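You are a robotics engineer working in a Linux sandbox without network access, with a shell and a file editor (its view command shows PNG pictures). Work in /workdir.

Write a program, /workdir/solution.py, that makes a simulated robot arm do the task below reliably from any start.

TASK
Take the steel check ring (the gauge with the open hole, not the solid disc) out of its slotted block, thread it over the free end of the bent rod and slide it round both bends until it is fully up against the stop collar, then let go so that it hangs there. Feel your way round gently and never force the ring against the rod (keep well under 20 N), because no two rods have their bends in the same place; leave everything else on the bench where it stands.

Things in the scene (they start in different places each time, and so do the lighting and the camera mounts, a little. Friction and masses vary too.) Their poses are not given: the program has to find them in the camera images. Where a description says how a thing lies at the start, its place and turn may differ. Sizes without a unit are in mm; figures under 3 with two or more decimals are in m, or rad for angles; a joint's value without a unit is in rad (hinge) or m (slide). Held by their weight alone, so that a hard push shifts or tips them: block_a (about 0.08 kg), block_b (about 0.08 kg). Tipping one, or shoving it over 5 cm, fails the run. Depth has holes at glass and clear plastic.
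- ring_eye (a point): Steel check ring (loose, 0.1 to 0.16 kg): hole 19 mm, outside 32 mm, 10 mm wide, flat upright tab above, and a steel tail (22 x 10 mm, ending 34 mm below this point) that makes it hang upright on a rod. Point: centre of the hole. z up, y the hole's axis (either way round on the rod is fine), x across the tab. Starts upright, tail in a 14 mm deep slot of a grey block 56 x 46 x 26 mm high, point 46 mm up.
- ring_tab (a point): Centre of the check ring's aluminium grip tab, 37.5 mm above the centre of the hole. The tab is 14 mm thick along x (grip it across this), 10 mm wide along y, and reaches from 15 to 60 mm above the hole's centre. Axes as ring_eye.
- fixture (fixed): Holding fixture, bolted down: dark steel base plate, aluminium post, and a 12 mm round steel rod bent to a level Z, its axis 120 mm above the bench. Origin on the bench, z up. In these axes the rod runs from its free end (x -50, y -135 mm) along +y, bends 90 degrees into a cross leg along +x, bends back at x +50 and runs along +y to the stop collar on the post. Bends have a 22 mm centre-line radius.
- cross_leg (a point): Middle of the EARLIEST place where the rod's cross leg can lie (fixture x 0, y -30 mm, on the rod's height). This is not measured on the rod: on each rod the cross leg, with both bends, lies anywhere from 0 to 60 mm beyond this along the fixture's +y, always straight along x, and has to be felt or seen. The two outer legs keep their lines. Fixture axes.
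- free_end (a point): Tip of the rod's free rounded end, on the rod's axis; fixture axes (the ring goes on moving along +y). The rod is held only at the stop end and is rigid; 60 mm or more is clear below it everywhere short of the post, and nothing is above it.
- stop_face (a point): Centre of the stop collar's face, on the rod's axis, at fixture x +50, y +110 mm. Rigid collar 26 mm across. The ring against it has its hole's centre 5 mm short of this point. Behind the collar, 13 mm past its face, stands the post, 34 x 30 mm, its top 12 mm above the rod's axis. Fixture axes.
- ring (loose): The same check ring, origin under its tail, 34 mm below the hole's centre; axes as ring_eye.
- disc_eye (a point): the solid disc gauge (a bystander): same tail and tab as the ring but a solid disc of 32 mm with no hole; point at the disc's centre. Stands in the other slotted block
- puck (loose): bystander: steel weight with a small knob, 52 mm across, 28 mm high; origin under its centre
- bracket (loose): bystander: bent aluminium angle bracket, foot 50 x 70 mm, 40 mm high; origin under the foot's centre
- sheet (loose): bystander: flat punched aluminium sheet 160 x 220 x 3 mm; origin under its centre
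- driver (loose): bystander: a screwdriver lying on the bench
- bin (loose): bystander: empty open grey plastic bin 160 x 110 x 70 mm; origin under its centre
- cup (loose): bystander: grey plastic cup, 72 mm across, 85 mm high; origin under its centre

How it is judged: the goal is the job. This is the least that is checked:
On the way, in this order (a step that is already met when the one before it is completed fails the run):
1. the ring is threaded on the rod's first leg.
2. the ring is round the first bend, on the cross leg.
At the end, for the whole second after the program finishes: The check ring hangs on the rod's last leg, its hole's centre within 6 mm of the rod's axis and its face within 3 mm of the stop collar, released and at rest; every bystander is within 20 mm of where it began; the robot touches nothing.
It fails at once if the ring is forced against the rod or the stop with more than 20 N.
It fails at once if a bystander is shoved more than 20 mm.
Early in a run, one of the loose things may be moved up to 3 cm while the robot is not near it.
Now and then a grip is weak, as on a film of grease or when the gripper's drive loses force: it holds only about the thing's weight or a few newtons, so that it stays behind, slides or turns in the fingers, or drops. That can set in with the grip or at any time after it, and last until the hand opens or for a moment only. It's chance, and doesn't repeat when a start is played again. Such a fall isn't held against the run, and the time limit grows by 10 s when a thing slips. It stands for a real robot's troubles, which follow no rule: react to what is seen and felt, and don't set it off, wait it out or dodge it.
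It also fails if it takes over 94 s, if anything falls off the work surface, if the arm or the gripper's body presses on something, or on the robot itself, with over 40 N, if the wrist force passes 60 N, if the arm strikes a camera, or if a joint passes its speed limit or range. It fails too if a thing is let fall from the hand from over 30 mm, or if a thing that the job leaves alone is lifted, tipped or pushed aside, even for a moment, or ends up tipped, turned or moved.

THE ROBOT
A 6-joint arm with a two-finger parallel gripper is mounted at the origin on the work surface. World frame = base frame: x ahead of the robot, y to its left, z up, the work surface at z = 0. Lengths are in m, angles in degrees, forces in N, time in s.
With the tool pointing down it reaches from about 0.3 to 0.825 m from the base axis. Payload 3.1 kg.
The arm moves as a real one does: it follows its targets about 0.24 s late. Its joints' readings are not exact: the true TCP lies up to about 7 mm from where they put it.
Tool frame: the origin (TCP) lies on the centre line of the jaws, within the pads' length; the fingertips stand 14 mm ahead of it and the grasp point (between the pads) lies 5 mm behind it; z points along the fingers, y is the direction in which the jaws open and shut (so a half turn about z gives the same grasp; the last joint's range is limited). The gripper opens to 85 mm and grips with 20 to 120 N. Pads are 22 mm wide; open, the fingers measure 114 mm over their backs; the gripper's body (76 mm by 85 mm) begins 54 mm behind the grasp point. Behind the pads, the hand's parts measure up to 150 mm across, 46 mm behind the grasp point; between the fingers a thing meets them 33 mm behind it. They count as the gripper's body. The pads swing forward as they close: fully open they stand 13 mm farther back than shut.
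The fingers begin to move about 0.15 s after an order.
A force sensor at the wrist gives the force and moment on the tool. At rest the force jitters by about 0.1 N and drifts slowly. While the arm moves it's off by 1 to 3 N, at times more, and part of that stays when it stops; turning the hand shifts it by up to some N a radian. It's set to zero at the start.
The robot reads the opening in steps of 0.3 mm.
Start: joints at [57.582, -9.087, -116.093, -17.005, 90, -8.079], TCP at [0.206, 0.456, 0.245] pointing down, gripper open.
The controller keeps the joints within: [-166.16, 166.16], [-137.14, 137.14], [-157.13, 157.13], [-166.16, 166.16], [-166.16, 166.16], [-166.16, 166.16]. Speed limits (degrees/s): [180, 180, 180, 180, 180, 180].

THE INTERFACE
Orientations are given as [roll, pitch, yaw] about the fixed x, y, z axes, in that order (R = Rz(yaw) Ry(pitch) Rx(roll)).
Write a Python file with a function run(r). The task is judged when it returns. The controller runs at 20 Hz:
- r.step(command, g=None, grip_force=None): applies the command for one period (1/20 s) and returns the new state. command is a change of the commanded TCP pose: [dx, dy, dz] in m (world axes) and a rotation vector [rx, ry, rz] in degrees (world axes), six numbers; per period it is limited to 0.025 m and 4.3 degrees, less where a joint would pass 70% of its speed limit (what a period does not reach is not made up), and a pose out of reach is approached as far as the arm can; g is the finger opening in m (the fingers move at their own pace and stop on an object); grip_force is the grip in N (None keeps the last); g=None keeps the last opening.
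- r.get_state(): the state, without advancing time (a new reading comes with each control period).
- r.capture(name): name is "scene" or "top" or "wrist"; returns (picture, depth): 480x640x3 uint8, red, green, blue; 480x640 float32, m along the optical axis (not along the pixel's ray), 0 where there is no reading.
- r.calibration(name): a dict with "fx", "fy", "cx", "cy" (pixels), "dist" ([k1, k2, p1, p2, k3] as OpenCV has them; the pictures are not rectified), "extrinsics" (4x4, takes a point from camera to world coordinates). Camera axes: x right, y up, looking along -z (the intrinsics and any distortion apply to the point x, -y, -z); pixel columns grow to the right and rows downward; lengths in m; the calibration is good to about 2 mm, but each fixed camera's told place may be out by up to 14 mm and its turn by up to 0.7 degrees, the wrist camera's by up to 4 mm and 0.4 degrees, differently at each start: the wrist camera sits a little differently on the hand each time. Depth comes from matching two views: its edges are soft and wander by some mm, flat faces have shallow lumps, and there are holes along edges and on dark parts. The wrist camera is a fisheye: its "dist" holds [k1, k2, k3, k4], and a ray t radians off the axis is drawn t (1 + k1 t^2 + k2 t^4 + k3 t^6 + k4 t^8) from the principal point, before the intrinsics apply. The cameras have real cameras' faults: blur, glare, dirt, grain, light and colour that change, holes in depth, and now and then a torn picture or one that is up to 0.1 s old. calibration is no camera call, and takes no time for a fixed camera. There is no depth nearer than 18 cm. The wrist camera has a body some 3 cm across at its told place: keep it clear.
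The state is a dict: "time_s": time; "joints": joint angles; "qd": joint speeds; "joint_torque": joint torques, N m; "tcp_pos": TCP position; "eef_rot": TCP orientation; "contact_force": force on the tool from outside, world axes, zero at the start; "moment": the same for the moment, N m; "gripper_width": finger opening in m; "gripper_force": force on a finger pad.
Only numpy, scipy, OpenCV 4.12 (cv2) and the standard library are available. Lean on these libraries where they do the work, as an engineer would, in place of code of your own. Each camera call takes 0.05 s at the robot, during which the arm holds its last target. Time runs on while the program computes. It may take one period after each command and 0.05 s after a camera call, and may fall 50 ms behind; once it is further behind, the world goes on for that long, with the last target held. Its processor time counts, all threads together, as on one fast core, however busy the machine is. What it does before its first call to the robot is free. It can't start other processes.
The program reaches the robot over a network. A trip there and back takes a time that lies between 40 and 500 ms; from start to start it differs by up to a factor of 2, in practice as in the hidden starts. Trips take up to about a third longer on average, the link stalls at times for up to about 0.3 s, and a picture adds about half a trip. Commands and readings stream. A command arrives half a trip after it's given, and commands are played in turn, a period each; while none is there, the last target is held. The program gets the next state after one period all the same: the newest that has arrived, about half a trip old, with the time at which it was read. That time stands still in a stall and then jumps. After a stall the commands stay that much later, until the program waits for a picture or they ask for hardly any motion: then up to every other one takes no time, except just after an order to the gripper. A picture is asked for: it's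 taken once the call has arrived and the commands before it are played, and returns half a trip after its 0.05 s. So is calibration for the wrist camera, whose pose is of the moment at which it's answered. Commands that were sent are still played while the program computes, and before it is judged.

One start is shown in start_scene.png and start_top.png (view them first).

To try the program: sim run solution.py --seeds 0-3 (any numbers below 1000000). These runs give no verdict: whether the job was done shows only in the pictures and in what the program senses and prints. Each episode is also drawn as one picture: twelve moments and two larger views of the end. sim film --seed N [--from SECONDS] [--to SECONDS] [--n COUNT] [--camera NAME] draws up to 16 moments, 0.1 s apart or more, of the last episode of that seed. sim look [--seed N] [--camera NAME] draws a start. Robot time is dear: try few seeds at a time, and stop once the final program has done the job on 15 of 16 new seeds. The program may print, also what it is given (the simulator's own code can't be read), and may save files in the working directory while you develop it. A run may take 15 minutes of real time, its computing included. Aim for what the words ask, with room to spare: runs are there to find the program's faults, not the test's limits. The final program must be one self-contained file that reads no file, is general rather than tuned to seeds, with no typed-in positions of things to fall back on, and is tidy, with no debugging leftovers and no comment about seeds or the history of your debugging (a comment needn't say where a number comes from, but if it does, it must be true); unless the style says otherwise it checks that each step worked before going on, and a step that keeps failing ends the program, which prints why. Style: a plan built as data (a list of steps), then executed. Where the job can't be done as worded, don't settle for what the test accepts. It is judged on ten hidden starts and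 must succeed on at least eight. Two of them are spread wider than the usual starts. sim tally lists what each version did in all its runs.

View /workdir/start_scene.png

View /workdir/start_top.png

```bash
cd /workdir; ls -la; sim --help; sim run --help; sim look --help; sim film --help; nproc; python3 -c "import cv2, scipy, numpy; print(cv2.__version__, scipy.__version__, numpy.__version__)"; python3 -c "import matplotlib"
```

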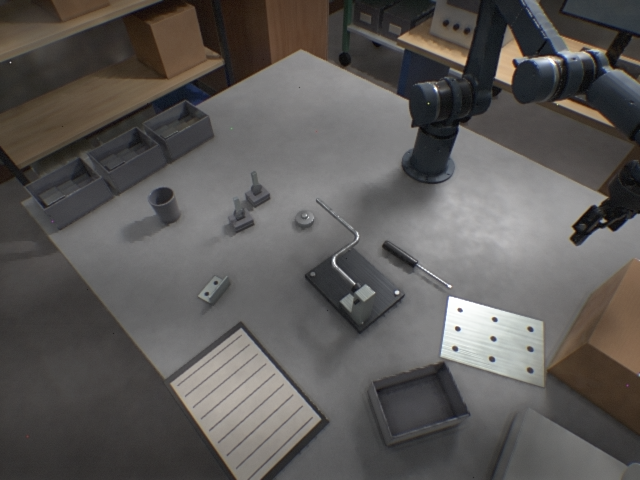

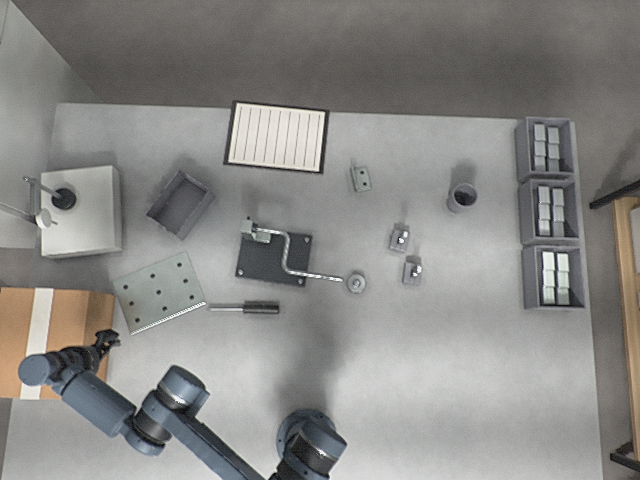

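```text
total 872
drwxr-xr-x  3 agent agent   4096 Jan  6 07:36 .
drwxr-xr-x 23 root  root    4096 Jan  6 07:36 ..
drwxr-xr-x  2 agent agent   4096 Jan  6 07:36 pics
-rw-r--r--  1 agent agent 390631 Jan  1  1970 start_scene.png
-rw-r--r--  1 agent agent 487327 Jan  1  1970 start_top.png
usage: sim [-h] {run,look,film,tally} ...

positional arguments:
  {run,look,film,tally}

options:
  -h, --help            show this help message and exit
usage: sim run [-h] [--seeds SEEDS] [--film] program

positional arguments:
  program

options:
  -h, --help     show this help message and exit
  --seeds SEEDS
  --film
usage: sim look [-h] [--seed SEED] [--camera CAMERA]

options:
  -h, --help       show this help message and exit
  --seed SEED
  --camera CAMERA
usage: sim film [-h] [--seed SEED] [--from START] [--to STOP] [--n N]
                [--camera CAMERA]

options:
  -h, --help       show this help message and exit
  --seed SEED
  --from START
  --to STOP
  --n N
  --camera CAMERA
4
4.12.0 1.16.1 2.3.5
Traceback (most recent call last):
  File "<string>", line 1, in <module>
    import matplotlib
ModuleNotFoundError: No module named 'matplotlib'
```

```bash
cd /workdir; for s in 1 2 3 4 5 6; do sim look --seed $s --camera top; done; sim look --seed 1 --camera wrist; sim look --seed 1 --camera scene; ls pics; sim tally
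```

```text
picture: /workdir/pics/look_1.png
picture: /workdir/pics/look_2.png
picture: /workdir/pics/look_3.png
picture: /workdir/pics/look_4.png
picture: /workdir/pics/look_5.png
picture: /workdir/pics/look_6.png
picture: /workdir/pics/look_7.png
picture: /workdir/pics/look_8.png
look_1.png
look_2.png
look_3.png
look_4.png
look_5.png
look_6.png
look_7.png
look_8.png
no runs yet
```

```bash
cd /workdir; python3 -c "
import cv2,numpy as np
im=[cv2.imread(f'pics/look_{i}.png') for i in range(1,9)]
print([i.shape for i in im])
cv2.imwrite('m.png',np.vstack([np.hstack(im[0:3]),np.hstack(im[3:6])]))
cv2.imwrite('m2.png',np.hstack(im[6:8]))
"
```

View /workdir/m.png

View /workdir/m2.png

```text
[(480, 640, 3), (480, 640, 3), (480, 640, 3), (480, 640, 3), (480, 640, 3), (480, 640, 3), (480, 640, 3), (480, 640, 3)]
```

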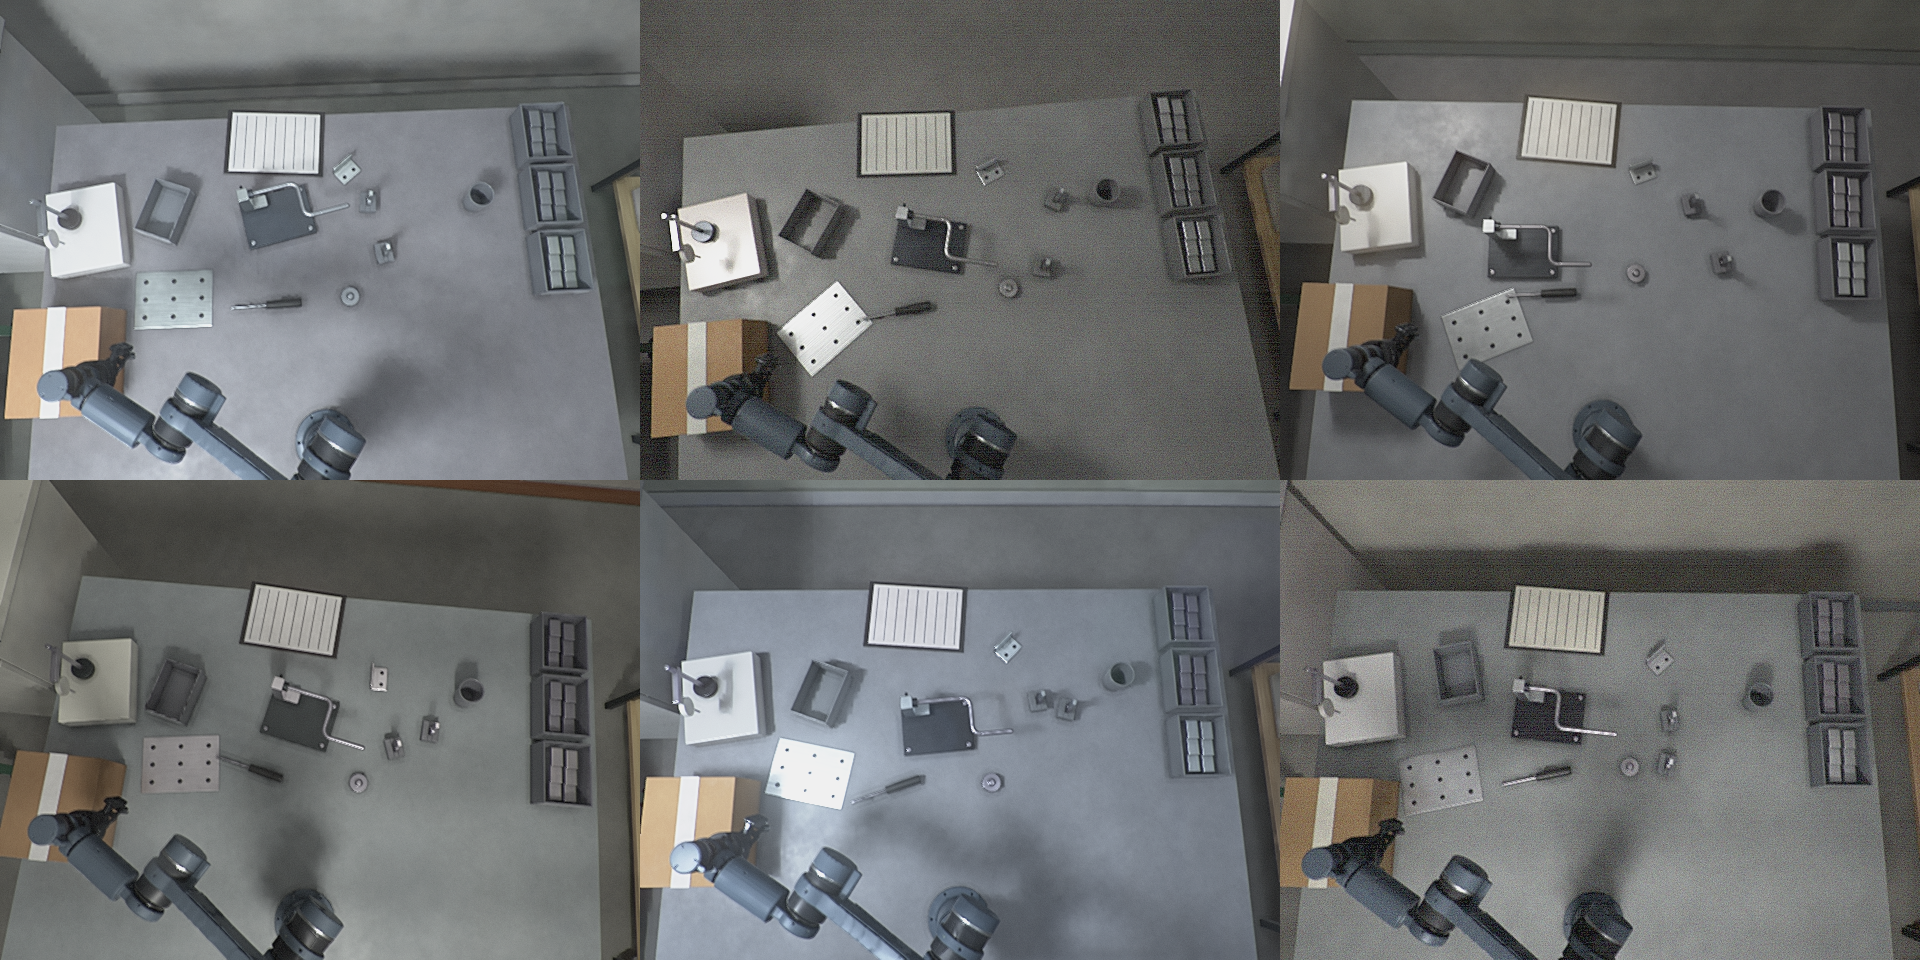

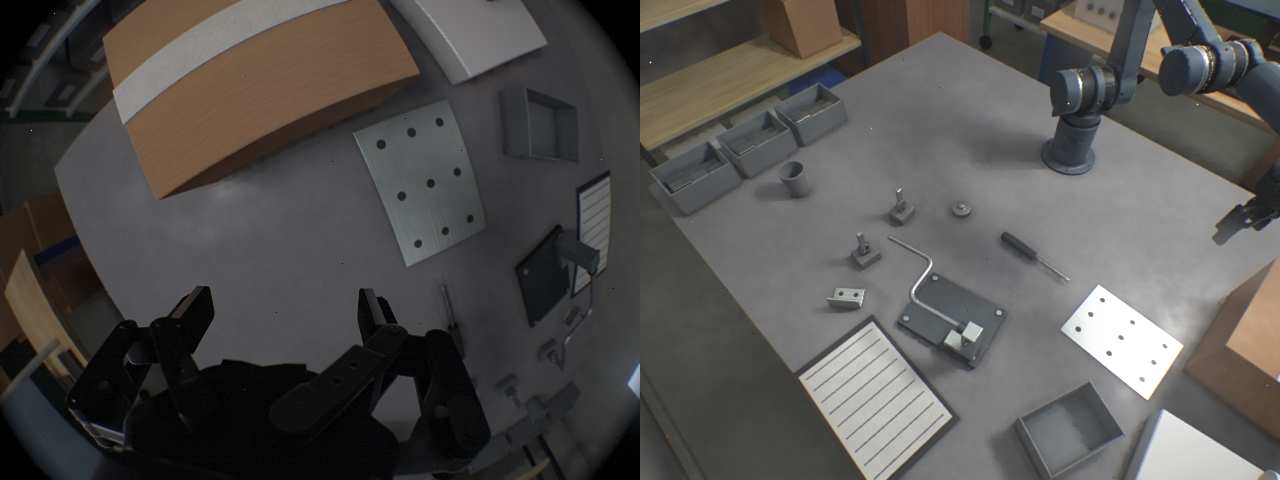

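```bash
cd /workdir; mkdir -p d; cat > p0.py <<'E'
import pickle,time,numpy as np,os
def run(r):
    D={'s':r.get_state()}
    for n in ('top','scene','wrist'):
        D[n]=(r.capture(n),r.calibration(n)); print(n,r.get_state()['time_s'])
    k=len([f for f in os.listdir('d') if f.startswith('a')])
    pickle.dump(D,open('d/a%d.pkl'%int(abs(D['top'][1]['extrinsics'][0][3])*1e7),'wb'))
    print(int(abs(D['top'][1]['extrinsics'][0][3])*1e7))
    np.set_printoptions(precision=4,suppress=True)
    if k==0:
      print(D['s'])
      for n in ('top','scene','wrist'): print(D[n][1])
E
sim run p0.py --seeds 0-0;  sim run p0.py --seeds 1-11; ls d
```

```text
seed 0: ran (1.85 s)
  peaks (forces smoothed over 0.04 s; joint_speed as a share of its limit): {'wrist_N': 0.07, 'joint_speed': 0.0}
  printed:
    top 0.1083
    scene 0.2417
    wrist 0.525
    2915793
    {'time_s': 0.0, 'joints': array([  57.5894,   -9.0813, -116.4757,  -16.5831,   90.1066,   -8.0802]), 'qd': array([ 0.0936, -0.0958, -0.1851, -0.0962, -0.1348,  0.0013]), 'joint_torque': array([  0.0382, -23.4262,  18.2523,  -4.4749,  -0.004 ,   0.0181]), 'tcp_pos': array([0.2036, 0.4526, 0.2401]), 'eef_rot': array([-179.7805,    0.7883,   65.6703]), 'contact_force': array([0., 0., 0.]), 'moment': array([-0.0001, -0.0008,  0.0005]), 'gripper_force': 0.0, 'gripper_width': 0.08544900000000001}
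    {'fx': 463.7066666666666, 'fy': 463.8733333333333, 'cx': 321.42, 'cy': 239.59333333333333, 'dist': array([ 0.0087, -0.0566, -0.0003,  0.0001,  0.0376]), 'extrinsics': array([[-0.013 ,  0.9805, -0.1959,  0.2916],
           [-0.9999, -0.0126,  0.0033, -0.0129],
           [ 0.0008,  0.1959,  0.9806,  1.3068],
           [ 0.    ,  0.    ,  0.    ,  1.    ]])}
    {'fx': 393.66, 'fy': 392.64, 'cx': 311.07, 'cy': 241.75, 'dist': array([-0.0514,  0.0538, -0.0002,  0.0007, -0.0175]), 'extrinsics': array([[-0.7267, -0.5652,  0.3906,  0.88  ],
           [ 0.6869, -0.6088,  0.397 ,  0.3753],
           [ 0.0134,  0.5567,  0.8306,  0.8778],
           [ 0.    ,  0.    ,  0.    ,  1.    ]])}
    {'fx': 265.145, 'fy': 265.475, 'cx': 315.96, 'cy': 238.75, 'dist': array([-0.0184, -0.0012, -0.0013,  0.    ]), 'extrinsics': array([[ 0.9114,  0.3901,  0.1312,  0.2504],
           [-0.4115,  0.8665,  0.2825,  0.516 ],
           [-0.0035, -0.3115,  0.9503,  0.3682],
           [ 0.    ,  0.    ,  0.    ,  1.    ]])}
1 run
seed 1: ran (1.82 s)
  peaks (forces smoothed over 0.04 s; joint_speed as a share of its limit): {'wrist_N': 0.07, 'joint_speed': 0.0}
  printed:
    top 0.1083
    scene 0.25
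    wrist 0.4833
    2641790
seed 2: ran (2.0 s)
  peaks (forces smoothed over 0.04 s; joint_speed as a share of its limit): {'wrist_N': 0.07, 'joint_speed': 0.0}
  printed:
    top 0.2333
    scene 0.3833
    wrist 0.6583
    2826216
seed 3: ran (1.69 s)
  peaks (forces smoothed over 0.04 s; joint_speed as a share of its limit): {'wrist_N': 0.07, 'joint_speed': 0.0}
  printed:
    top 0.1
    scene 0.2167
    wrist 0.375
    2947204
seed 4: ran (1.77 s)
  peaks (forces smoothed over 0.04 s; joint_speed as a share of its limit): {'wrist_N': 0.07, 'joint_speed': 0.0}
  printed:
    top 0.1083
    scene 0.2417
    wrist 0.4417
    2668757
seed 5: ran (1.98 s)
  peaks (forces smoothed over 0.04 s; joint_speed as a share of its limit): {'wrist_N': 0.07, 'joint_speed': 0.0}
  printed:
    top 0.1
    scene 0.4583
    wrist 0.6583
    2782862
seed 6: ran (1.79 s)
  peaks (forces smoothed over 0.04 s; joint_speed as a share of its limit): {'wrist_N': 0.07, 'joint_speed': 0.0}
  printed:
    top 0.1083
    scene 0.2667
    wrist 0.4667
    3019153
seed 7: ran (1.9 s)
  peaks (forces smoothed over 0.04 s; joint_speed as a share of its limit): {'wrist_N': 0.07, 'joint_speed': 0.0}
  printed:
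    top 0.125
    scene 0.325
    wrist 0.5583
    2589641
seed 8: ran (1.9 s)
  peaks (forces smoothed over 0.04 s; joint_speed as a share of its limit): {'wrist_N': 0.07, 'joint_speed': 0.0}
  printed:
    top 0.1417
    scene 0.3
    wrist 0.5667
    3001090
seed 9: ran (1.77 s)
  peaks (forces smoothed over 0.04 s; joint_speed as a share of its limit): {'wrist_N': 0.07, 'joint_speed': 0.0}
  printed:
    top 0.1167
    scene 0.2583
    wrist 0.45
    2837636
seed 10: ran (1.81 s)
  peaks (forces smoothed over 0.04 s; joint_speed as a share of its limit): {'wrist_N': 0.07, 'joint_speed': 0.0}
  printed:
    top 0.125
    scene 0.2667
    wrist 0.4833
    3057461
seed 11: ran (1.86 s)
  peaks (forces smoothed over 0.04 s; joint_speed as a share of its limit): {'wrist_N': 0.07, 'joint_speed': 0.0}
  printed:
    top 0.1333
    scene 0.2917
    wrist 0.525
    2709318
11 run
a2589641.pkl
a2641790.pkl
a2668757.pkl
a2709318.pkl
a2782862.pkl
a2826216.pkl
a2837636.pkl
a2915793.pkl
a2947204.pkl
a3001090.pkl
a3019153.pkl
a3057461.pkl
```

```bash
cd /workdir; i=0; for k in 2915793 2641790 2826216 2947204 2668757 2782862 3019153 2589641 3001090 2837636 3057461 2709318; do mv d/a$k.pkl d/a_$i.pkl; i=$((i+1)); done
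cat > v0.py <<'E'
import pickle,numpy as np,cv2
from scipy.spatial.transform import Rotation as Ro
np.set_printoptions(precision=4,suppress=True)
def cloud(dep,c):
    K=np.array([[c['fx'],0,c['cx']],[0,c['fy'],c['cy']],[0,0,1]])
    u,v=np.meshgrid(np.arange(640.),np.arange(480.))
    p=cv2.undistortPoints(np.stack([u,v],-1).reshape(-1,1,2),K,np.array(c['dist'])).reshape(480,640,2)
    P=np.stack([p[...,0]*dep,-p[...,1]*dep,-dep],-1)
    E=np.array(c['extrinsics']); return P@E[:3,:3].T+E[:3,3]
rows=[]
for s in range(12):
    D=pickle.load(open(f'd/a_{s}.pkl','rb'))
    st=D['s'];T=np.eye(4);T[:3,:3]=Ro.from_euler('xyz',st['eef_rot'],degrees=True).as_matrix();T[:3,3]=st['tcp_pos']
    X=np.linalg.inv(T)@D['wrist'][1]['extrinsics']; print(s,X[:3,3],X[:3,2],X[:3,0], st['tcp_pos'],st['eef_rot'])
    if s<4:
      row=[]
      for n in('top','scene'):
        (im,dep),c=D[n];P=cloud(dep,c)
        z=cv2.applyColorMap(np.clip((P[...,2]+.02)/.16*255,0,255).astype(np.uint8),cv2.COLORMAP_TURBO);z[dep==0]=0
        row.append(cv2.resize(z[130:350,170:490],None,fx=2,fy=2,interpolation=0))
        if n=='top':row.append(cv2.resize(im[130:350,170:490,::-1],None,fx=2,fy=2))
      rows.append(np.hstack(row))
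cv2.imwrite('m.png',np.vstack(rows))
E
python3 v0.py
```

View /workdir/m.png

```text
0 [ 0.0752  0.016  -0.1292] [ 0.2984 -0.0005 -0.9545] [ 0.0006  1.     -0.0004] [0.2036 0.4526 0.2401] [-179.7805    0.7883   65.6703]
1 [ 0.0753  0.016  -0.1292] [ 0.2983 -0.0005 -0.9545] [ 0.0006  1.     -0.0004] [0.2036 0.4526 0.2401] [-179.7802    0.7891   65.6692]
2 [ 0.0752  0.016  -0.1292] [ 0.2983 -0.0005 -0.9545] [ 0.0006  1.     -0.0004] [0.2036 0.4526 0.2401] [-179.7809    0.7894   65.6696]
3 [ 0.0753  0.016  -0.1292] [ 0.2983 -0.0006 -0.9545] [ 0.0006  1.     -0.0004] [0.2036 0.4526 0.2401] [-179.7792    0.7897   65.6698]
4 [ 0.0753  0.016  -0.1292] [ 0.2983 -0.0005 -0.9545] [ 0.0006  1.     -0.0004] [0.2036 0.4526 0.2401] [-179.7799    0.79     65.6698]
5 [ 0.0752  0.016  -0.1292] [ 0.2984 -0.0005 -0.9545] [ 0.0006  1.     -0.0004] [0.2036 0.4526 0.2401] [-179.7801    0.7879   65.6707]
6 [ 0.0753  0.016  -0.1292] [ 0.2984 -0.0005 -0.9545] [ 0.0006  1.     -0.0004] [0.2036 0.4526 0.2401] [-179.7812    0.7887   65.668 ]
7 [ 0.0752  0.016  -0.1292] [ 0.2984 -0.0005 -0.9545] [ 0.0006  1.     -0.0004] [0.2036 0.4526 0.2401] [-179.7801    0.7885   65.6697]
8 [ 0.0753  0.016  -0.1292] [ 0.2983 -0.0006 -0.9545] [ 0.0006  1.     -0.0004] [0.2036 0.4526 0.2401] [-179.7793    0.7908   65.6686]
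9 [ 0.0753  0.016  -0.1292] [ 0.2983 -0.0005 -0.9545] [ 0.0006  1.     -0.0004] [0.2036 0.4526 0.2401] [-179.7811    0.789    65.67  ]
10 [ 0.0752  0.016  -0.1292] [ 0.2983 -0.0005 -0.9545] [ 0.0006  1.     -0.0004] [0.2036 0.4526 0.2401] [-179.7796    0.7907   65.6701]
11 [ 0.0753  0.016  -0.1292] [ 0.2984 -0.0005 -0.9545] [ 0.0006  1.     -0.0004] [0.2036 0.4526 0.2401] [-179.7799    0.7886   65.6694]
```

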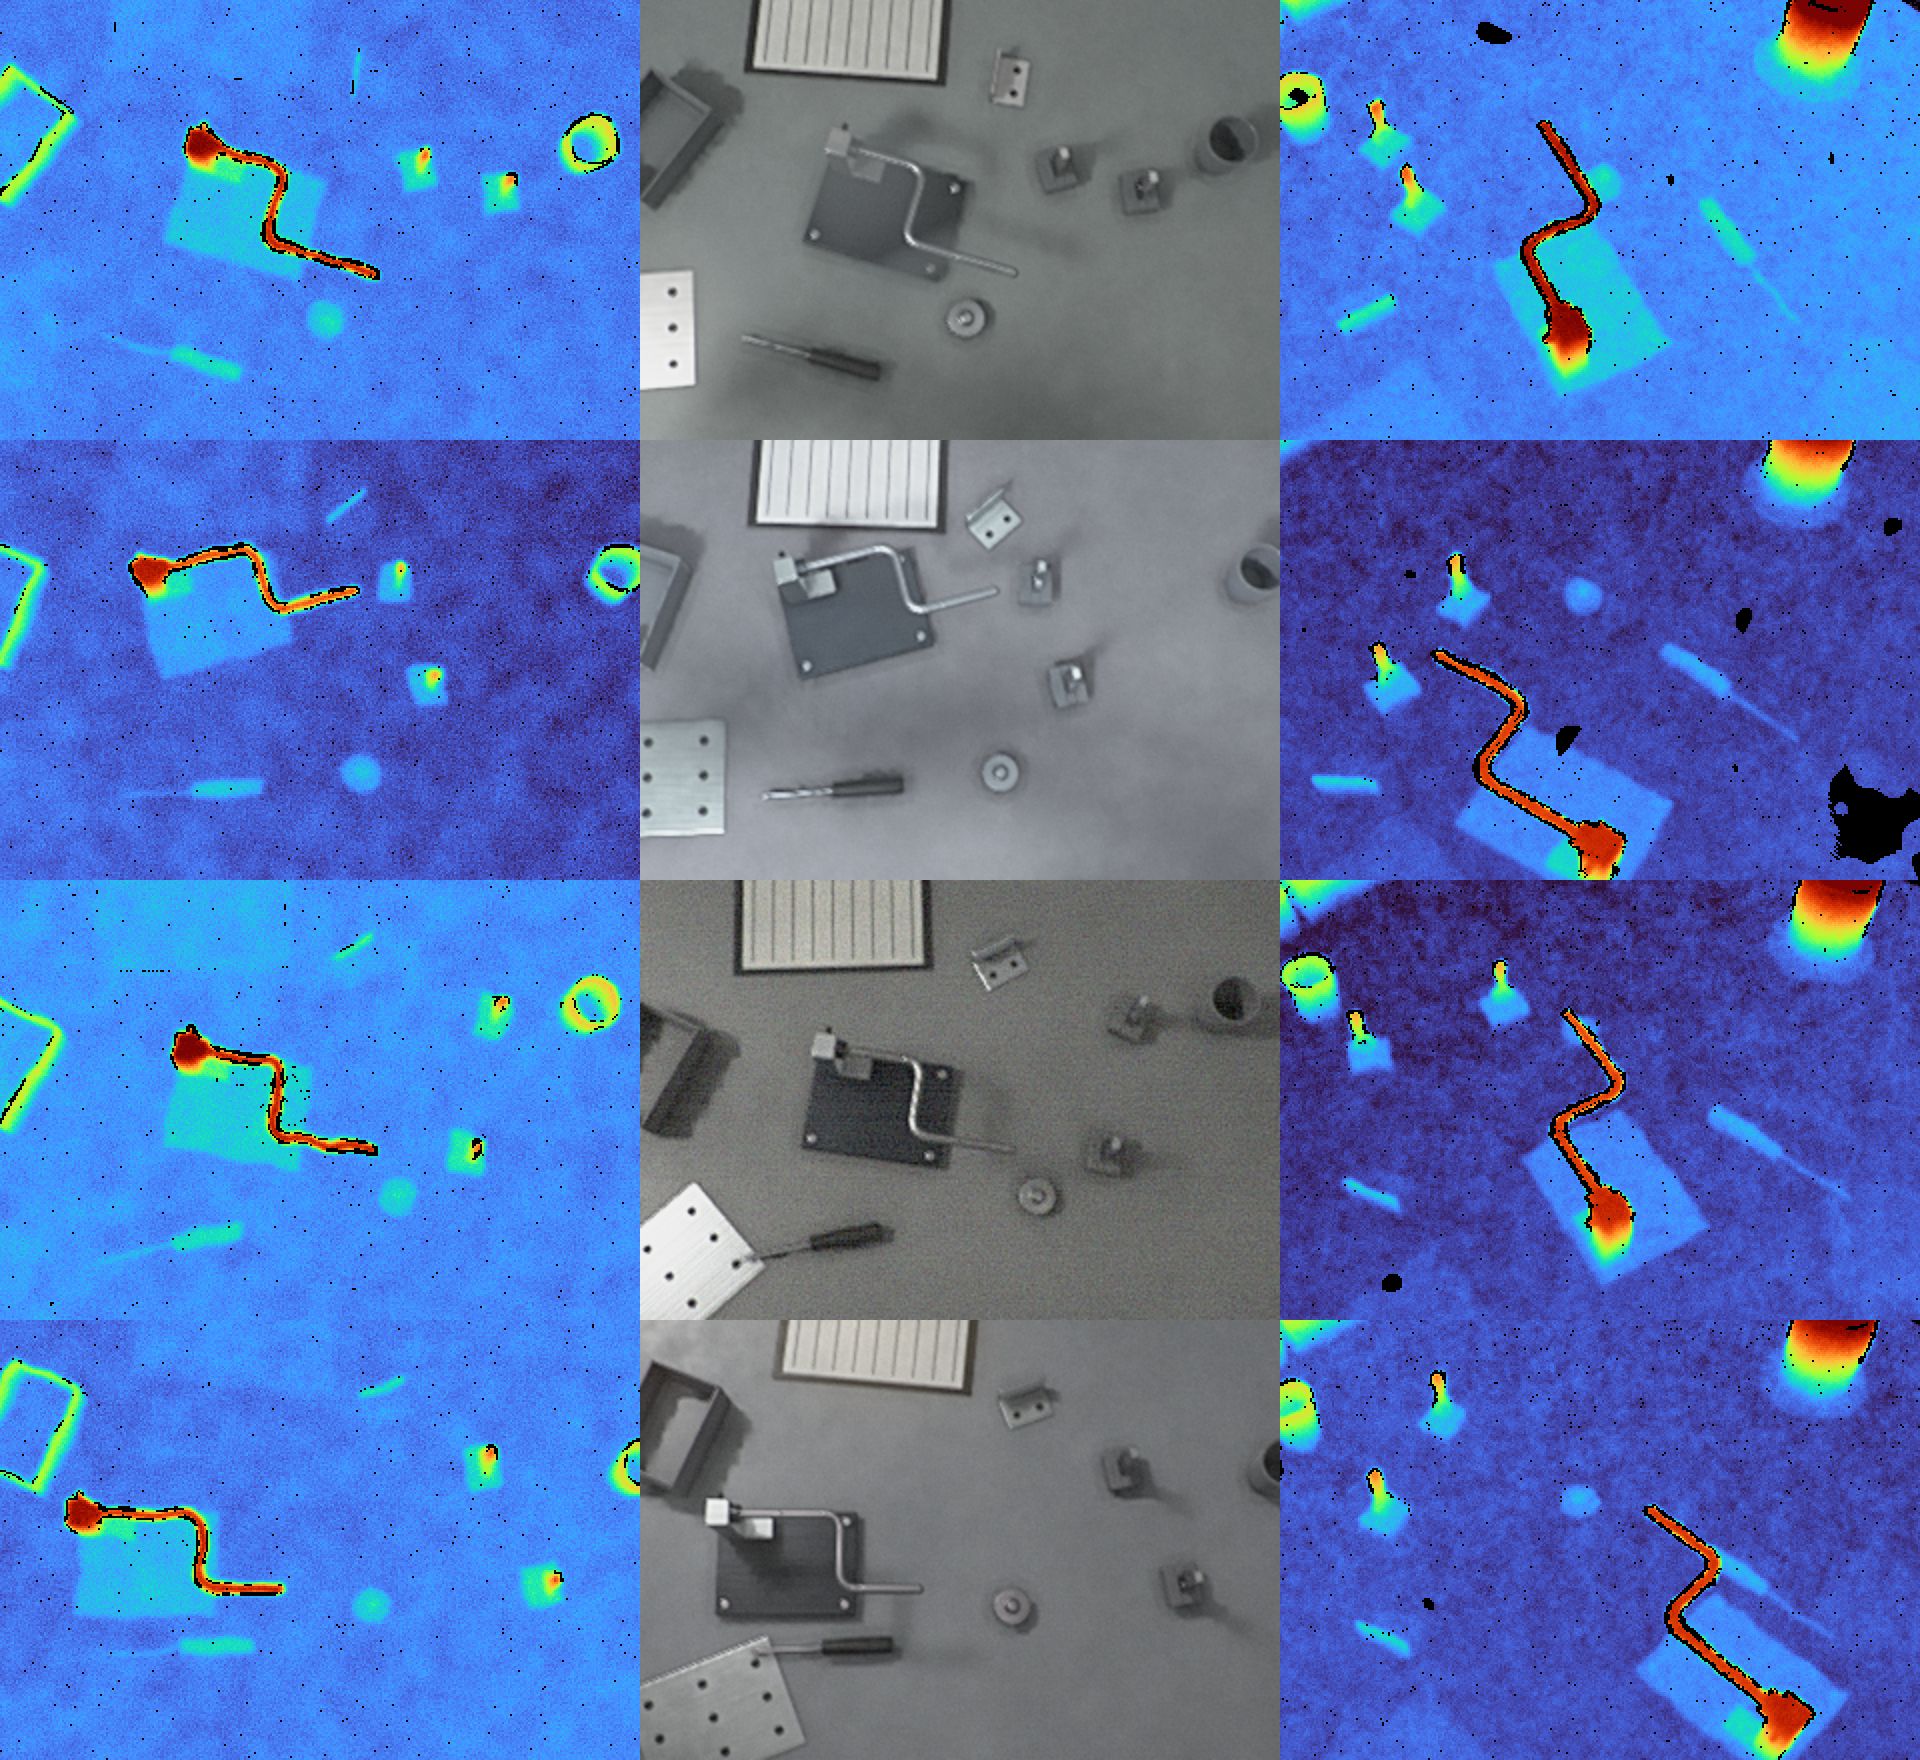

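```bash
cd /workdir; cat > lib0.py <<'E'
import numpy as np, cv2
from scipy.spatial.transform import Rotation as Rot
from scipy.optimize import least_squares
from scipy import ndimage
def rotz(a): 
    c,s=np.cos(a),np.sin(a); return np.array([[c,-s,0],[s,c,0],[0,0,1.]])
def pose(R,p):
    T=np.eye(4);T[:3,:3]=R;T[:3,3]=p;return T
def cloud(dep,c,fish=False,step=1):
    K=np.array([[c['fx'],0,c['cx']],[0,c['fy'],c['cy']],[0,0,1]])
    v,u=np.nonzero(dep[::step,::step]>0); v=v*step;u=u*step
    f=cv2.fisheye.undistortPoints if fish else cv2.undistortPoints
    p=f(np.stack([u,v],-1).reshape(-1,1,2).astype(float),K,np.array(c['dist'])).reshape(-1,2)
    d=dep[v,u];P=np.stack([p[:,0]*d,-p[:,1]*d,-d],-1)
    E=np.array(c['extrinsics']); P=P@E[:3,:3].T+E[:3,3]
    rr=np.hypot(P[:,0],P[:,1]); P=P[(rr>.28)&(rr<.85)&(P[:,0]>.1)]
    S=P[::20];S=S[abs(S[:,2])<.04];k=np.array([0,0,np.median(S[:,2])]);A=np.c_[S[:,:2],np.ones(len(S))]
    for t in(.015,.008,.004):
        m=abs(A@k-S[:,2])<t;k=np.linalg.lstsq(A[m],S[m,2],rcond=None)[0]
    P[:,2]-=P[:,:2]@k[:2]+k[2]
    return P
def clusters(P,cell):
    ij=np.floor((P[:,:2]-P[:,:2].min(0))/cell).astype(int)
    g=np.zeros(ij.max(0)+1,bool);g[ij[:,0],ij[:,1]]=1
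    lab,n=ndimage.label(g,np.ones((3,3)));l=lab[ij[:,0],ij[:,1]]
    return [P[l==i] for i in range(1,n+1) if (l==i).sum()>=5]
def rod_line(b,step=.002):
    R=.022;yc=-.03+b;a=np.linspace(0,np.pi/2,18)[:-1]
    def seg(p,q):
        p,q=np.array(p),np.array(q);n=int(np.linalg.norm(q-p)/step);return p+(q-p)*np.arange(n)[:,None]/n
    return np.vstack([seg([-.05,-.135],[-.05,yc-R]),np.c_[-.05+R-R*np.cos(a),yc-R+R*np.sin(a)],seg([-.05+R,yc],[.05-R,yc]),np.c_[.05-R+R*np.sin(a),yc+R-R*np.cos(a)],seg([.05,yc+R],[.05,.15])])
from scipy.spatial import cKDTree
def find_rod(P):
    best=None
    for C in clusters(P[(P[:,2]>.10)&(P[:,2]<.145)],.012):
        xy=C[:,:2];xy=np.unique(np.round(xy/.004),axis=0)*.004
        if len(xy)<40 or len(xy)>900: continue
        m=xy.mean(0);V=np.linalg.svd(xy-m,full_matrices=False)[2];t=(xy-m)@V[0]
        if not .2<np.ptp(t)<.38: continue
        tree=cKDTree(xy)
        def res(q):
            L=rod_line(q[3])@rotz(q[2])[:2,:2].T+q[:2]
            return np.r_[cKDTree(L).query(xy)[0],3*np.maximum(tree.query(L[[0,5,-1]])[0]-.002,0)]
        for s in(1,-1):
            d=s*V[0];yaw=np.arctan2(d[1],d[0])-np.pi/2+.42;c=m+V[0]*(t.max()+t.min())/2
            f=least_squares(res,[*c,yaw,.03],loss='soft_l1',f_scale=.005,x_scale=[.01,.01,.1,.01],diff_step=None,bounds=([-2,-2,-9,-.005],[2,2,9,.065]),max_nfev=25)
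            e=np.sqrt(np.mean(f.fun**2))
            if best is None or e<best[0]:best=(e,f.x)
    return best
def find_gauges(P):
    out=[]
    for C in clusters(P[(P[:,2]>.055)&(P[:,2]<.2)],.008):
        if np.ptp(C[:,:2],axis=0).max()>.05 or not .075<C[:,2].max()<.118: continue
        c=np.median(C[C[:,2]>C[:,2].max()-.02,:2],0)
        B=P[(np.linalg.norm(P[:,:2]-c,axis=1)<.045)&(P[:,2]>.018)&(P[:,2]<.034)]
        if len(B)<30: continue
        (cx,cy),(w,h),a=cv2.minAreaRect(B[:,:2].astype(np.float32))
        if w<h:w,h,a=h,w,a+90
        out.append((c,np.array([cx,cy]),w,h,(a+90)%180-90))
    return out
E
cat > t0.py <<'E'
from lib0 import *
import pickle,time
np.set_printoptions(precision=3,suppress=True)
for s in range(12):
    D=pickle.load(open(f'd/a_{s}.pkl','rb'))
    for n in('top','scene'):
        t=time.time();(im,dep),c=D[n];P=cloud(dep,c);f=find_rod(P);g=find_gauges(P)
        print(s,n,round(f[0],4),f[1],[ (a,b,round(w,3),round(h,3),round(y)) for a,b,w,h,y in g],round(time.time()-t,2))
E
python3 t0.py | sed 's/array//g'
```

```text
0 top 0.0065 [ 0.547  0.008 -0.303  0.044] [(([ 0.574, -0.605]), ([ 0.567, -0.605]), 0.059, 0.046, 36), (([ 0.585, -0.295]), ([ 0.584, -0.299]), 0.053, 0.051, 1), (([ 0.619, -0.181]), ([ 0.62 , -0.182]), 0.057, 0.05, 14)] 0.16
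0 scene 0.0071 [ 0.53   0.017 -3.448  0.029] [(([ 0.571, -0.295]), ([ 0.573, -0.295]), 0.063, 0.06, 45), (([ 0.607, -0.18 ]), ([ 0.604, -0.186]), 0.065, 0.059, -77)] 0.14
1 top 0.0071 [0.629 0.078 0.241 0.012] [(([ 0.492, -0.167]), ([ 0.493, -0.164]), 0.052, 0.048, -3), (([ 0.647, -0.131]), ([ 0.647, -0.13 ]), 0.059, 0.044, -10)] 0.08
1 scene 0.0073 [0.643 0.056 0.224 0.014] [(([ 0.512, -0.188]), ([ 0.505, -0.188]), 0.075, 0.055, 35), (([ 0.662, -0.149]), ([ 0.659, -0.155]), 0.061, 0.055, 80)] 0.13
2 top 0.0073 [ 0.54   0.022 -0.244  0.032] [(([ 0.45 , -0.238]), ([ 0.456, -0.238]), 0.059, 0.05, -15), (([ 0.575, -0.603]), ([ 0.564, -0.618]), 0.067, 0.034, 0), (([ 0.65 , -0.302]), ([ 0.65 , -0.305]), 0.072, 0.049, -21)] 0.12
2 scene 0.0075 [ 0.525  0.041 -3.4    0.041] [(([ 0.438, -0.225]), ([ 0.435, -0.23 ]), 0.068, 0.058, 76), (([ 0.631, -0.289]), ([ 0.629, -0.291]), 0.055, 0.052, -34)] 0.11
3 top 0.007 [ 0.489  0.173  0.014 -0.004] [(([0.177, 0.525]), ([0.187, 0.535]), 0.07, 0.011, -9), (([ 0.463, -0.334]), ([ 0.466, -0.337]), 0.056, 0.055, -75), (([ 0.567, -0.617]), ([ 0.555, -0.629]), 0.064, 0.03, 0), (([ 0.636, -0.25 ]), ([ 0.636, -0.254]), 0.064, 0.048, 6)] 0.14
3 scene 0.0077 [0.487 0.177 0.016 0.002] [(([ 0.47 , -0.326]), ([ 0.467, -0.33 ]), 0.066, 0.06, 14), (([ 0.637, -0.243]), ([ 0.636, -0.247]), 0.062, 0.054, 12)] 0.13
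4 top 0.0069 [ 0.536  0.025 -3.344  0.065] [(([ 0.474, -0.203]), ([ 0.476, -0.209]), 0.059, 0.043, 16), (([ 0.532, -0.307]), ([ 0.533, -0.309]), 0.058, 0.045, -5)] 0.12
4 scene 0.0074 [ 0.534  0.01  -0.209  0.007] [(([ 0.482, -0.208]), ([ 0.481, -0.214]), 0.061, 0.052, 20), (([ 0.543, -0.311]), ([ 0.537, -0.314]), 0.064, 0.057, 79)] 0.11
5 top 0.0071 [ 0.527 -0.004  0.08  -0.005] [(([ 0.558, -0.614]), ([ 0.553, -0.628]), 0.077, 0.045, 1), (([ 0.565, -0.318]), ([ 0.569, -0.32 ]), 0.064, 0.051, -18), (([ 0.586, -0.236]), ([ 0.591, -0.239]), 0.055, 0.048, 8)] 0.09
5 scene 0.0077 [ 0.528 -0.012  0.081 -0.002] [(([ 0.574, -0.323]), ([ 0.573, -0.324]), 0.087, 0.056, 89), (([ 0.58 , -0.613]), ([ 0.568, -0.616]), 0.059, 0.037, 16), (([ 0.599, -0.237]), ([ 0.595, -0.239]), 0.066, 0.062, 32)] 0.13
6 top 0.0069 [ 0.554  0.076 -0.083  0.054] [(([ 0.423, -0.204]), ([ 0.422, -0.206]), 0.06, 0.05, -13), (([ 0.549, -0.211]), ([ 0.555, -0.216]), 0.056, 0.048, 2), (([ 0.569, -0.609]), ([ 0.561, -0.625]), 0.069, 0.035, 8)] 0.09
6 scene 0.0074 [ 0.567  0.09  -3.231  0.018] [(([ 0.439, -0.196]), ([ 0.435, -0.205]), 0.067, 0.058, 78), (([ 0.563, -0.205]), ([ 0.56 , -0.213]), 0.06, 0.057, 7)] 0.13
7 top 0.0059 [ 0.49   0.206 -0.165  0.011] [(([0.181, 0.524]), ([0.187, 0.537]), 0.08, 0.018, -5), (([ 0.431, -0.309]), ([ 0.433, -0.311]), 0.06, 0.049, -27), (([ 0.526, -0.248]), ([ 0.528, -0.248]), 0.06, 0.049, 9), (([ 0.57 , -0.606]), ([ 0.563, -0.606]), 0.055, 0.048, 39)] 0.1
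7 scene 0.0076 [ 0.482  0.211 -0.195  0.013] [(([ 0.42 , -0.296]), ([ 0.414, -0.302]), 0.068, 0.055, 57), (([ 0.515, -0.235]), ([ 0.515, -0.241]), 0.064, 0.056, 10)] 0.14
8 top 0.0065 [ 0.557  0.155 -3.01   0.025] [(([0.162, 0.524]), ([0.158, 0.534]), 0.074, 0.022, 21), (([ 0.455, -0.305]), ([ 0.455, -0.308]), 0.056, 0.044, -28), (([ 0.562, -0.617]), ([ 0.556, -0.629]), 0.071, 0.037, 7), (([ 0.6  , -0.282]), ([ 0.605, -0.284]), 0.069, 0.048, -27)] 0.13
8 scene 0.0081 [0.568 0.144 0.131 0.049] [(([ 0.468, -0.299]), ([ 0.468, -0.306]), 0.063, 0.054, 64)] 0.13
9 top 0.0067 [0.539 0.155 0.112 0.035] [(([0.202, 0.539]), ([0.206, 0.544]), 0.083, 0.023, -13), (([ 0.524, -0.198]), ([ 0.524, -0.197]), 0.059, 0.041, -19), (([ 0.577, -0.6  ]), ([ 0.57 , -0.597]), 0.056, 0.047, 41), (([ 0.66 , -0.291]), ([ 0.662, -0.296]), 0.071, 0.047, -46)] 0.08
9 scene 0.0084 [0.516 0.149 0.122 0.039] [(([ 0.508, -0.196]), ([ 0.502, -0.203]), 0.067, 0.055, 75), (([ 0.639, -0.288]), ([ 0.634, -0.295]), 0.064, 0.059, 46)] 0.13
10 top 0.007 [ 0.511  0.038 -3.369  0.047] [(([ 0.475, -0.255]), ([ 0.475, -0.254]), 0.058, 0.049, -1), (([ 0.569, -0.605]), ([ 0.558, -0.606]), 0.062, 0.047, 42), (([ 0.644, -0.219]), ([ 0.646, -0.217]), 0.065, 0.048, -14)] 0.13
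10 scene 0.0073 [ 0.507  0.035 -0.229  0.023] [(([ 0.481, -0.245]), ([ 0.477, -0.253]), 0.068, 0.063, 81), (([ 0.646, -0.205]), ([ 0.644, -0.213]), 0.059, 0.056, 84)] 0.13
11 top 0.0064 [ 0.517  0.153 -0.286  0.002] [(([ 0.357, -0.355]), ([ 0.357, -0.358]), 0.057, 0.047, 30), (([ 0.602, -0.433]), ([ 0.614, -0.447]), 0.063, 0.033, 22), (([ 0.587, -0.281]), ([ 0.591, -0.285]), 0.066, 0.044, -16)] 0.12
11 scene 0.0075 [ 0.524  0.141 -0.281  0.005] [(([ 0.369, -0.367]), ([ 0.367, -0.367]), 0.073, 0.051, 36), (([ 0.603, -0.29 ]), ([ 0.597, -0.298]), 0.07, 0.054, 76)] 0.12
```

```bash
cd /workdir; python3 - <<'E'
s=open('lib0.py').read()
s=s.replace("for s in(1,-1):","for s in([1] if (t>t.max()-.035).sum()>(t<t.min()+.035).sum() else [-1]):")
s=s.replace("        if len(B)<30: continue\n","""        if len(B)<30: continue
        d=np.linalg.norm(P[:,:2]-c,axis=1);N=P[(d>.028)&(d<.055),2]
        if np.mean((N>.04)&(N<.095))>.04 or np.mean(N<.012)<.4: continue
""")
open('lib0.py','w').write(s)
E
python3 t0.py | sed 's/array//g' | cut -c1-220
cat > p1b.py <<'E'
import pickle
DOWN=np.diag([1.,-1,-1])
def tcp(s): return pose(Rot.from_euler('xyz',s['eef_rot'],degrees=True).as_matrix(),s['tcp_pos'])
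def run(r):
    np.set_printoptions(precision=4,suppress=True)
    s=r.get_state();cmd=tcp(s);log=[];shots=[]
    (im,dep),c=r.capture('top'),r.calibration('top');P=cloud(dep,c);f=find_rod(P)[1];g=find_gauges(P)
    print(f,g)
    def step(T):
        nonlocal cmd,s
        s=r.step(np.r_[T[:3,3]-cmd[:3,3],Rot.from_matrix(T[:3,:3]@cmd[:3,:3].T).as_rotvec(degrees=True)]);cmd=T;log.append((T,s))
    def move(T,wait=14):
        A=cmd;rv=Rot.from_matrix(T[:3,:3]@A[:3,:3].T).as_rotvec()
        n=int(max(np.linalg.norm(T[:3,3]-A[:3,3])/.011,np.degrees(np.linalg.norm(rv))/2.2,8))
        for i in range(1,n+1):
            u=(1-np.cos(np.pi*i/n))/2;step(pose(Rot.from_rotvec(rv*u).as_matrix()@A[:3,:3],A[:3,3]+(T[:3,3]-A[:3,3])*u))
        for i in range(wait):step(T)
    def shot(name):
        a=r.capture('wrist');c=r.calibration('wrist');st=r.get_state();shots.append((name,a,c,st,cmd));print(name,st['time_s'],st['tcp_pos']-cmd[:3,3],Rot.from_matrix(tcp(st)[:3,:3]@cmd[:3,:3].T).as_rotvec(degrees=True),st['joints'],st['contact_force'])
    F=pose(rotz(f[2]),[f[0],f[1],0])
    def at(F,p,yaw,tilt=0): return F@pose(rotz(np.radians(yaw))@DOWN@Rot.from_euler('y',tilt,degrees=True).as_matrix(),p)
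    move(at(F,[0,-.02,.22],90));shot('rod0')
    move(at(F,[0,-.02,.17],0));shot('rod1')
    move(at(F,[-.05,-.16,.16],90));shot('rod2')
    for k,G in enumerate(g[:2]):
        B=pose(rotz(np.radians(G[4]).clip(-.5,.5)),[*G[0],0])
        move(at(B,[0,0,.17],90));shot(f'g{k}a')
        move(at(B,[0,.05,.16],90,-25));shot(f'g{k}b')
    pickle.dump((shots,log,f,g),open('d/b_%d.pkl'%int(f[0]*1000),'wb'))
E
cat lib0.py p1b.py > p1.py; sim run p1.py --seeds 0,2 || sim run p1.py --seeds 0-1; ls d
```

```text
0 top 0.0065 [ 0.547  0.008 -0.303  0.044] [(([ 0.585, -0.295]), ([ 0.584, -0.299]), 0.053, 0.051, 1), (([ 0.619, -0.181]), ([ 0.62 , -0.182]), 0.057, 0.05, 14)] 0.13
0 scene 0.0071 [ 0.527  0.004 -0.306  0.044] [(([ 0.571, -0.295]), ([ 0.573, -0.295]), 0.063, 0.06, 45), (([ 0.607, -0.18 ]), ([ 0.604, -0.186]), 0.065, 0.059, -77)] 0.11
1 top 0.0071 [0.629 0.078 0.241 0.012] [(([ 0.492, -0.167]), ([ 0.493, -0.164]), 0.052, 0.048, -3), (([ 0.647, -0.131]), ([ 0.647, -0.13 ]), 0.059, 0.044, -10)] 0.07
1 scene 0.0073 [0.643 0.056 0.224 0.014] [(([ 0.512, -0.188]), ([ 0.505, -0.188]), 0.075, 0.055, 35), (([ 0.662, -0.149]), ([ 0.659, -0.155]), 0.061, 0.055, 80)] 0.1
2 top 0.0073 [ 0.54   0.022 -0.244  0.032] [(([ 0.45 , -0.238]), ([ 0.456, -0.238]), 0.059, 0.05, -15), (([ 0.65 , -0.302]), ([ 0.65 , -0.305]), 0.072, 0.049, -21)] 0.1
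2 scene 0.0075 [ 0.522  0.03  -0.259  0.03 ] [(([ 0.438, -0.225]), ([ 0.435, -0.23 ]), 0.068, 0.058, 76), (([ 0.631, -0.289]), ([ 0.629, -0.291]), 0.055, 0.052, -34)] 0.08
3 top 0.007 [ 0.489  0.173  0.014 -0.004] [(([0.177, 0.525]), ([0.187, 0.535]), 0.07, 0.011, -9), (([ 0.463, -0.334]), ([ 0.466, -0.337]), 0.056, 0.055, -75), (([ 0.636, -0.25 ]), ([ 0.636, -0.254]), 0.064, 0.048, 6)] 0.
3 scene 0.0077 [0.487 0.177 0.016 0.002] [(([ 0.47 , -0.326]), ([ 0.467, -0.33 ]), 0.066, 0.06, 14), (([ 0.637, -0.243]), ([ 0.636, -0.247]), 0.062, 0.054, 12)] 0.1
4 top 0.0069 [ 0.534  0.015 -0.204  0.005] [(([ 0.474, -0.203]), ([ 0.476, -0.209]), 0.059, 0.043, 16), (([ 0.532, -0.307]), ([ 0.533, -0.309]), 0.058, 0.045, -5)] 0.09
4 scene 0.0074 [ 0.534  0.01  -0.209  0.007] [(([ 0.482, -0.208]), ([ 0.481, -0.214]), 0.061, 0.052, 20), (([ 0.543, -0.311]), ([ 0.537, -0.314]), 0.064, 0.057, 79)] 0.09
5 top 0.0071 [ 0.527 -0.004  0.08  -0.005] [(([ 0.565, -0.318]), ([ 0.569, -0.32 ]), 0.064, 0.051, -18), (([ 0.586, -0.236]), ([ 0.591, -0.239]), 0.055, 0.048, 8)] 0.08
5 scene 0.0077 [ 0.528 -0.012  0.081 -0.002] [(([ 0.574, -0.323]), ([ 0.573, -0.324]), 0.087, 0.056, 89), (([ 0.599, -0.237]), ([ 0.595, -0.239]), 0.066, 0.062, 32)] 0.1
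6 top 0.0069 [ 0.554  0.076 -0.083  0.054] [(([ 0.423, -0.204]), ([ 0.422, -0.206]), 0.06, 0.05, -13), (([ 0.549, -0.211]), ([ 0.555, -0.216]), 0.056, 0.048, 2)] 0.08
6 scene 0.0074 [ 0.566  0.078 -0.089  0.055] [(([ 0.439, -0.196]), ([ 0.435, -0.205]), 0.067, 0.058, 78), (([ 0.563, -0.205]), ([ 0.56 , -0.213]), 0.06, 0.057, 7)] 0.1
7 top 0.0059 [ 0.49   0.206 -0.165  0.011] [(([0.181, 0.524]), ([0.187, 0.537]), 0.08, 0.018, -5), (([ 0.431, -0.309]), ([ 0.433, -0.311]), 0.06, 0.049, -27), (([ 0.526, -0.248]), ([ 0.528, -0.248]), 0.06, 0.049, 9)] 0.0
7 scene 0.0076 [ 0.482  0.211 -0.195  0.013] [(([ 0.42 , -0.296]), ([ 0.414, -0.302]), 0.068, 0.055, 57), (([ 0.515, -0.235]), ([ 0.515, -0.241]), 0.064, 0.056, 10)] 0.1
8 top 0.0065 [0.559 0.142 0.132 0.048] [(([0.162, 0.524]), ([0.158, 0.534]), 0.074, 0.022, 21), (([ 0.455, -0.305]), ([ 0.455, -0.308]), 0.056, 0.044, -28), (([ 0.6  , -0.282]), ([ 0.605, -0.284]), 0.069, 0.048, -27)] 0.
8 scene 0.0081 [0.568 0.144 0.131 0.049] [(([ 0.468, -0.299]), ([ 0.468, -0.306]), 0.063, 0.054, 64)] 0.09
9 top 0.0067 [0.539 0.155 0.112 0.035] [(([0.202, 0.539]), ([0.206, 0.544]), 0.083, 0.023, -13), (([ 0.524, -0.198]), ([ 0.524, -0.197]), 0.059, 0.041, -19), (([ 0.66 , -0.291]), ([ 0.662, -0.296]), 0.071, 0.047, -46)] 0
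9 scene 0.0084 [0.516 0.149 0.122 0.039] [(([ 0.508, -0.196]), ([ 0.502, -0.203]), 0.067, 0.055, 75), (([ 0.639, -0.288]), ([ 0.634, -0.295]), 0.064, 0.059, 46)] 0.09
10 top 0.007 [ 0.508  0.026 -0.229  0.025] [(([ 0.475, -0.255]), ([ 0.475, -0.254]), 0.058, 0.049, -1), (([ 0.644, -0.219]), ([ 0.646, -0.217]), 0.065, 0.048, -14)] 0.1
10 scene 0.0073 [ 0.507  0.035 -0.229  0.023] [(([ 0.481, -0.245]), ([ 0.477, -0.253]), 0.068, 0.063, 81), (([ 0.646, -0.205]), ([ 0.644, -0.213]), 0.059, 0.056, 84)] 0.09
11 top 0.0064 [ 0.517  0.153 -0.286  0.002] [(([ 0.357, -0.355]), ([ 0.357, -0.358]), 0.057, 0.047, 30), (([ 0.587, -0.281]), ([ 0.591, -0.285]), 0.066, 0.044, -16)] 0.1
11 scene 0.0075 [ 0.524  0.141 -0.281  0.005] [(([ 0.369, -0.367]), ([ 0.367, -0.367]), 0.073, 0.051, 36), (([ 0.603, -0.29 ]), ([ 0.597, -0.298]), 0.07, 0.054, 76)] 0.09
seed 0: ran (17.25 s, 0.12 s of it while the program computed)
  peaks (forces smoothed over 0.04 s; joint_speed as a share of its limit): {'wrist_N': 3.44, 'joint_speed': 0.45}
  printed:
    [ 0.5468  0.0075 -0.3025  0.044 ] [(array([ 0.5846, -0.2949]), array([ 0.5842, -0.2986]), 0.05287082493305206, 0.05136147513985634, 1.3111164569854736), (array([ 0.6189, -0.1807]), array([ 0.6202, -0.1818]), 0.05723792687058449, 0.04965132847428322, 14.442802429199219)]
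    rod0 3.7833 [0.0024 0.003  0.0052] [ 0.6821 -0.441  -0.0009] [  -8.6356   -0.4123 -111.7704  -21.6917   90.7405  -81.2988] [-0.6134  0.0524  0.0354]
    rod1 6.7 [0.0025 0.003  0.0054] [-0.4365 -0.7025  0.0025] [  -8.198     3.6063 -116.8297  -31.1936   89.6681    9.1311] [ 3.3289 -3.9538  0.2287]
    rod2 9.6333 [0.0025 0.0029 0.0053] [ 0.6729 -0.4512 -0.0169] [ -24.6314   -7.9184 -129.3416  -31.5531   90.7997  -97.2798] [-0.2726  0.1382  0.0541]
    g0a 11.5 [0.002  0.0023 0.0052] [ 0.8402 -0.2247 -0.0994] [ -32.9494   21.4328  -94.2197  -25.3847   90.8275 -124.163 ] [-1.9116 -0.0519 -0.3298]
    g0b 12.95 [0.0028 0.0037 0.0051] [ 0.8365 -0.1728  0.1693] [ -21.2916   20.1459 -108.6573  -48.8291   67.8945 -114.6925] [-1.6165 -0.632  -1.3828]
    g1a 14.475 [0.0023 0.0029 0.0052] [ 0.7994 -0.0145 -0.0215] [ -22.4659   20.0086  -96.1602  -25.8768   90.7443 -126.8891] [-2.5596 -0.4117  0.1387]
    g1b 15.925 [0.0025 0.0028 0.005 ] [0.8404 0.0314 0.0901] [ -11.067    18.5718 -111.7138  -51.4199   68.3991 -117.6906] [-2.2256 -0.7249 -1.7295]
seed 2: ran (17.67 s, 0.11 s of it while the program computed)
  peaks (forces smoothed over 0.04 s; joint_speed as a share of its limit): {'wrist_N': 3.35, 'joint_speed': 0.46}
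  printed:
    [ 0.5404  0.0221 -0.2438  0.0319] [(array([ 0.4499, -0.2382]), array([ 0.456, -0.238]), 0.0591270886361599, 0.049541786313056946, -15.298995971679688), (array([ 0.6498, -0.3023]), array([ 0.65  , -0.3048]), 0.07160866260528564, 0.048727456480264664, -21.44390869140625)]
    rod0 3.8083 [0.0024 0.003  0.0052] [ 0.7072 -0.3989  0.0004] [  -7.2065   -1.3148 -112.6422  -21.6345   90.7517  -83.2361] [0.1315 0.1269 0.1291]
    rod1 6.825 [0.0026 0.003  0.0054] [-0.3943 -0.7338  0.0057] [  -6.7719    2.7222 -117.7697  -31.267    89.695     7.1891] [-0.9174 -0.6176  0.1231]
    rod2 9.8583 [0.0025 0.0029 0.0053] [ 0.7021 -0.4103 -0.0171] [ -23.5061   -8.0248 -129.4061  -31.4777   90.8075  -99.5195] [0.1258 0.0842 0.0487]
    g0a 11.3333 [0.0024 0.0031 0.0052] [ 0.7044 -0.4111  0.0092] [ -35.7317   -1.951  -121.9463  -29.9175   90.8119 -110.4425] [-0.0106  0.071  -0.0651]
    g0b 12.8667 [0.0025 0.0029 0.0053] [ 0.7388 -0.4141  0.0853] [ -19.7289    0.4293 -126.8187  -39.4758   65.9176  -94.9451] [0.0907 0.3228 0.2455]
    g1a 14.7917 [0.0017 0.0016 0.0052] [ 0.6208 -0.479  -0.1325] [-30.6373  31.0267 -80.4729 -21.5962  90.7781 -99.0602] [-0.0597 -0.0237  0.0342]
    g1b 16.325 [0.0033 0.004  0.006 ] [ 0.6823 -0.5563  0.188 ] [-19.0308  33.6617 -80.8097 -23.7421  65.847  -87.5591] [0.415  0.291  0.2613]
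seed 0 drawn, picture: /workdir/pics/film_14_0.png
seed 2 drawn, picture: /workdir/pics/film_14_2.png
2 run
a_0.pkl
a_1.pkl
a_10.pkl
a_11.pkl
a_2.pkl
a_3.pkl
a_4.pkl
a_5.pkl
a_6.pkl
a_7.pkl
a_8.pkl
a_9.pkl
b_540.pkl
b_546.pkl
```

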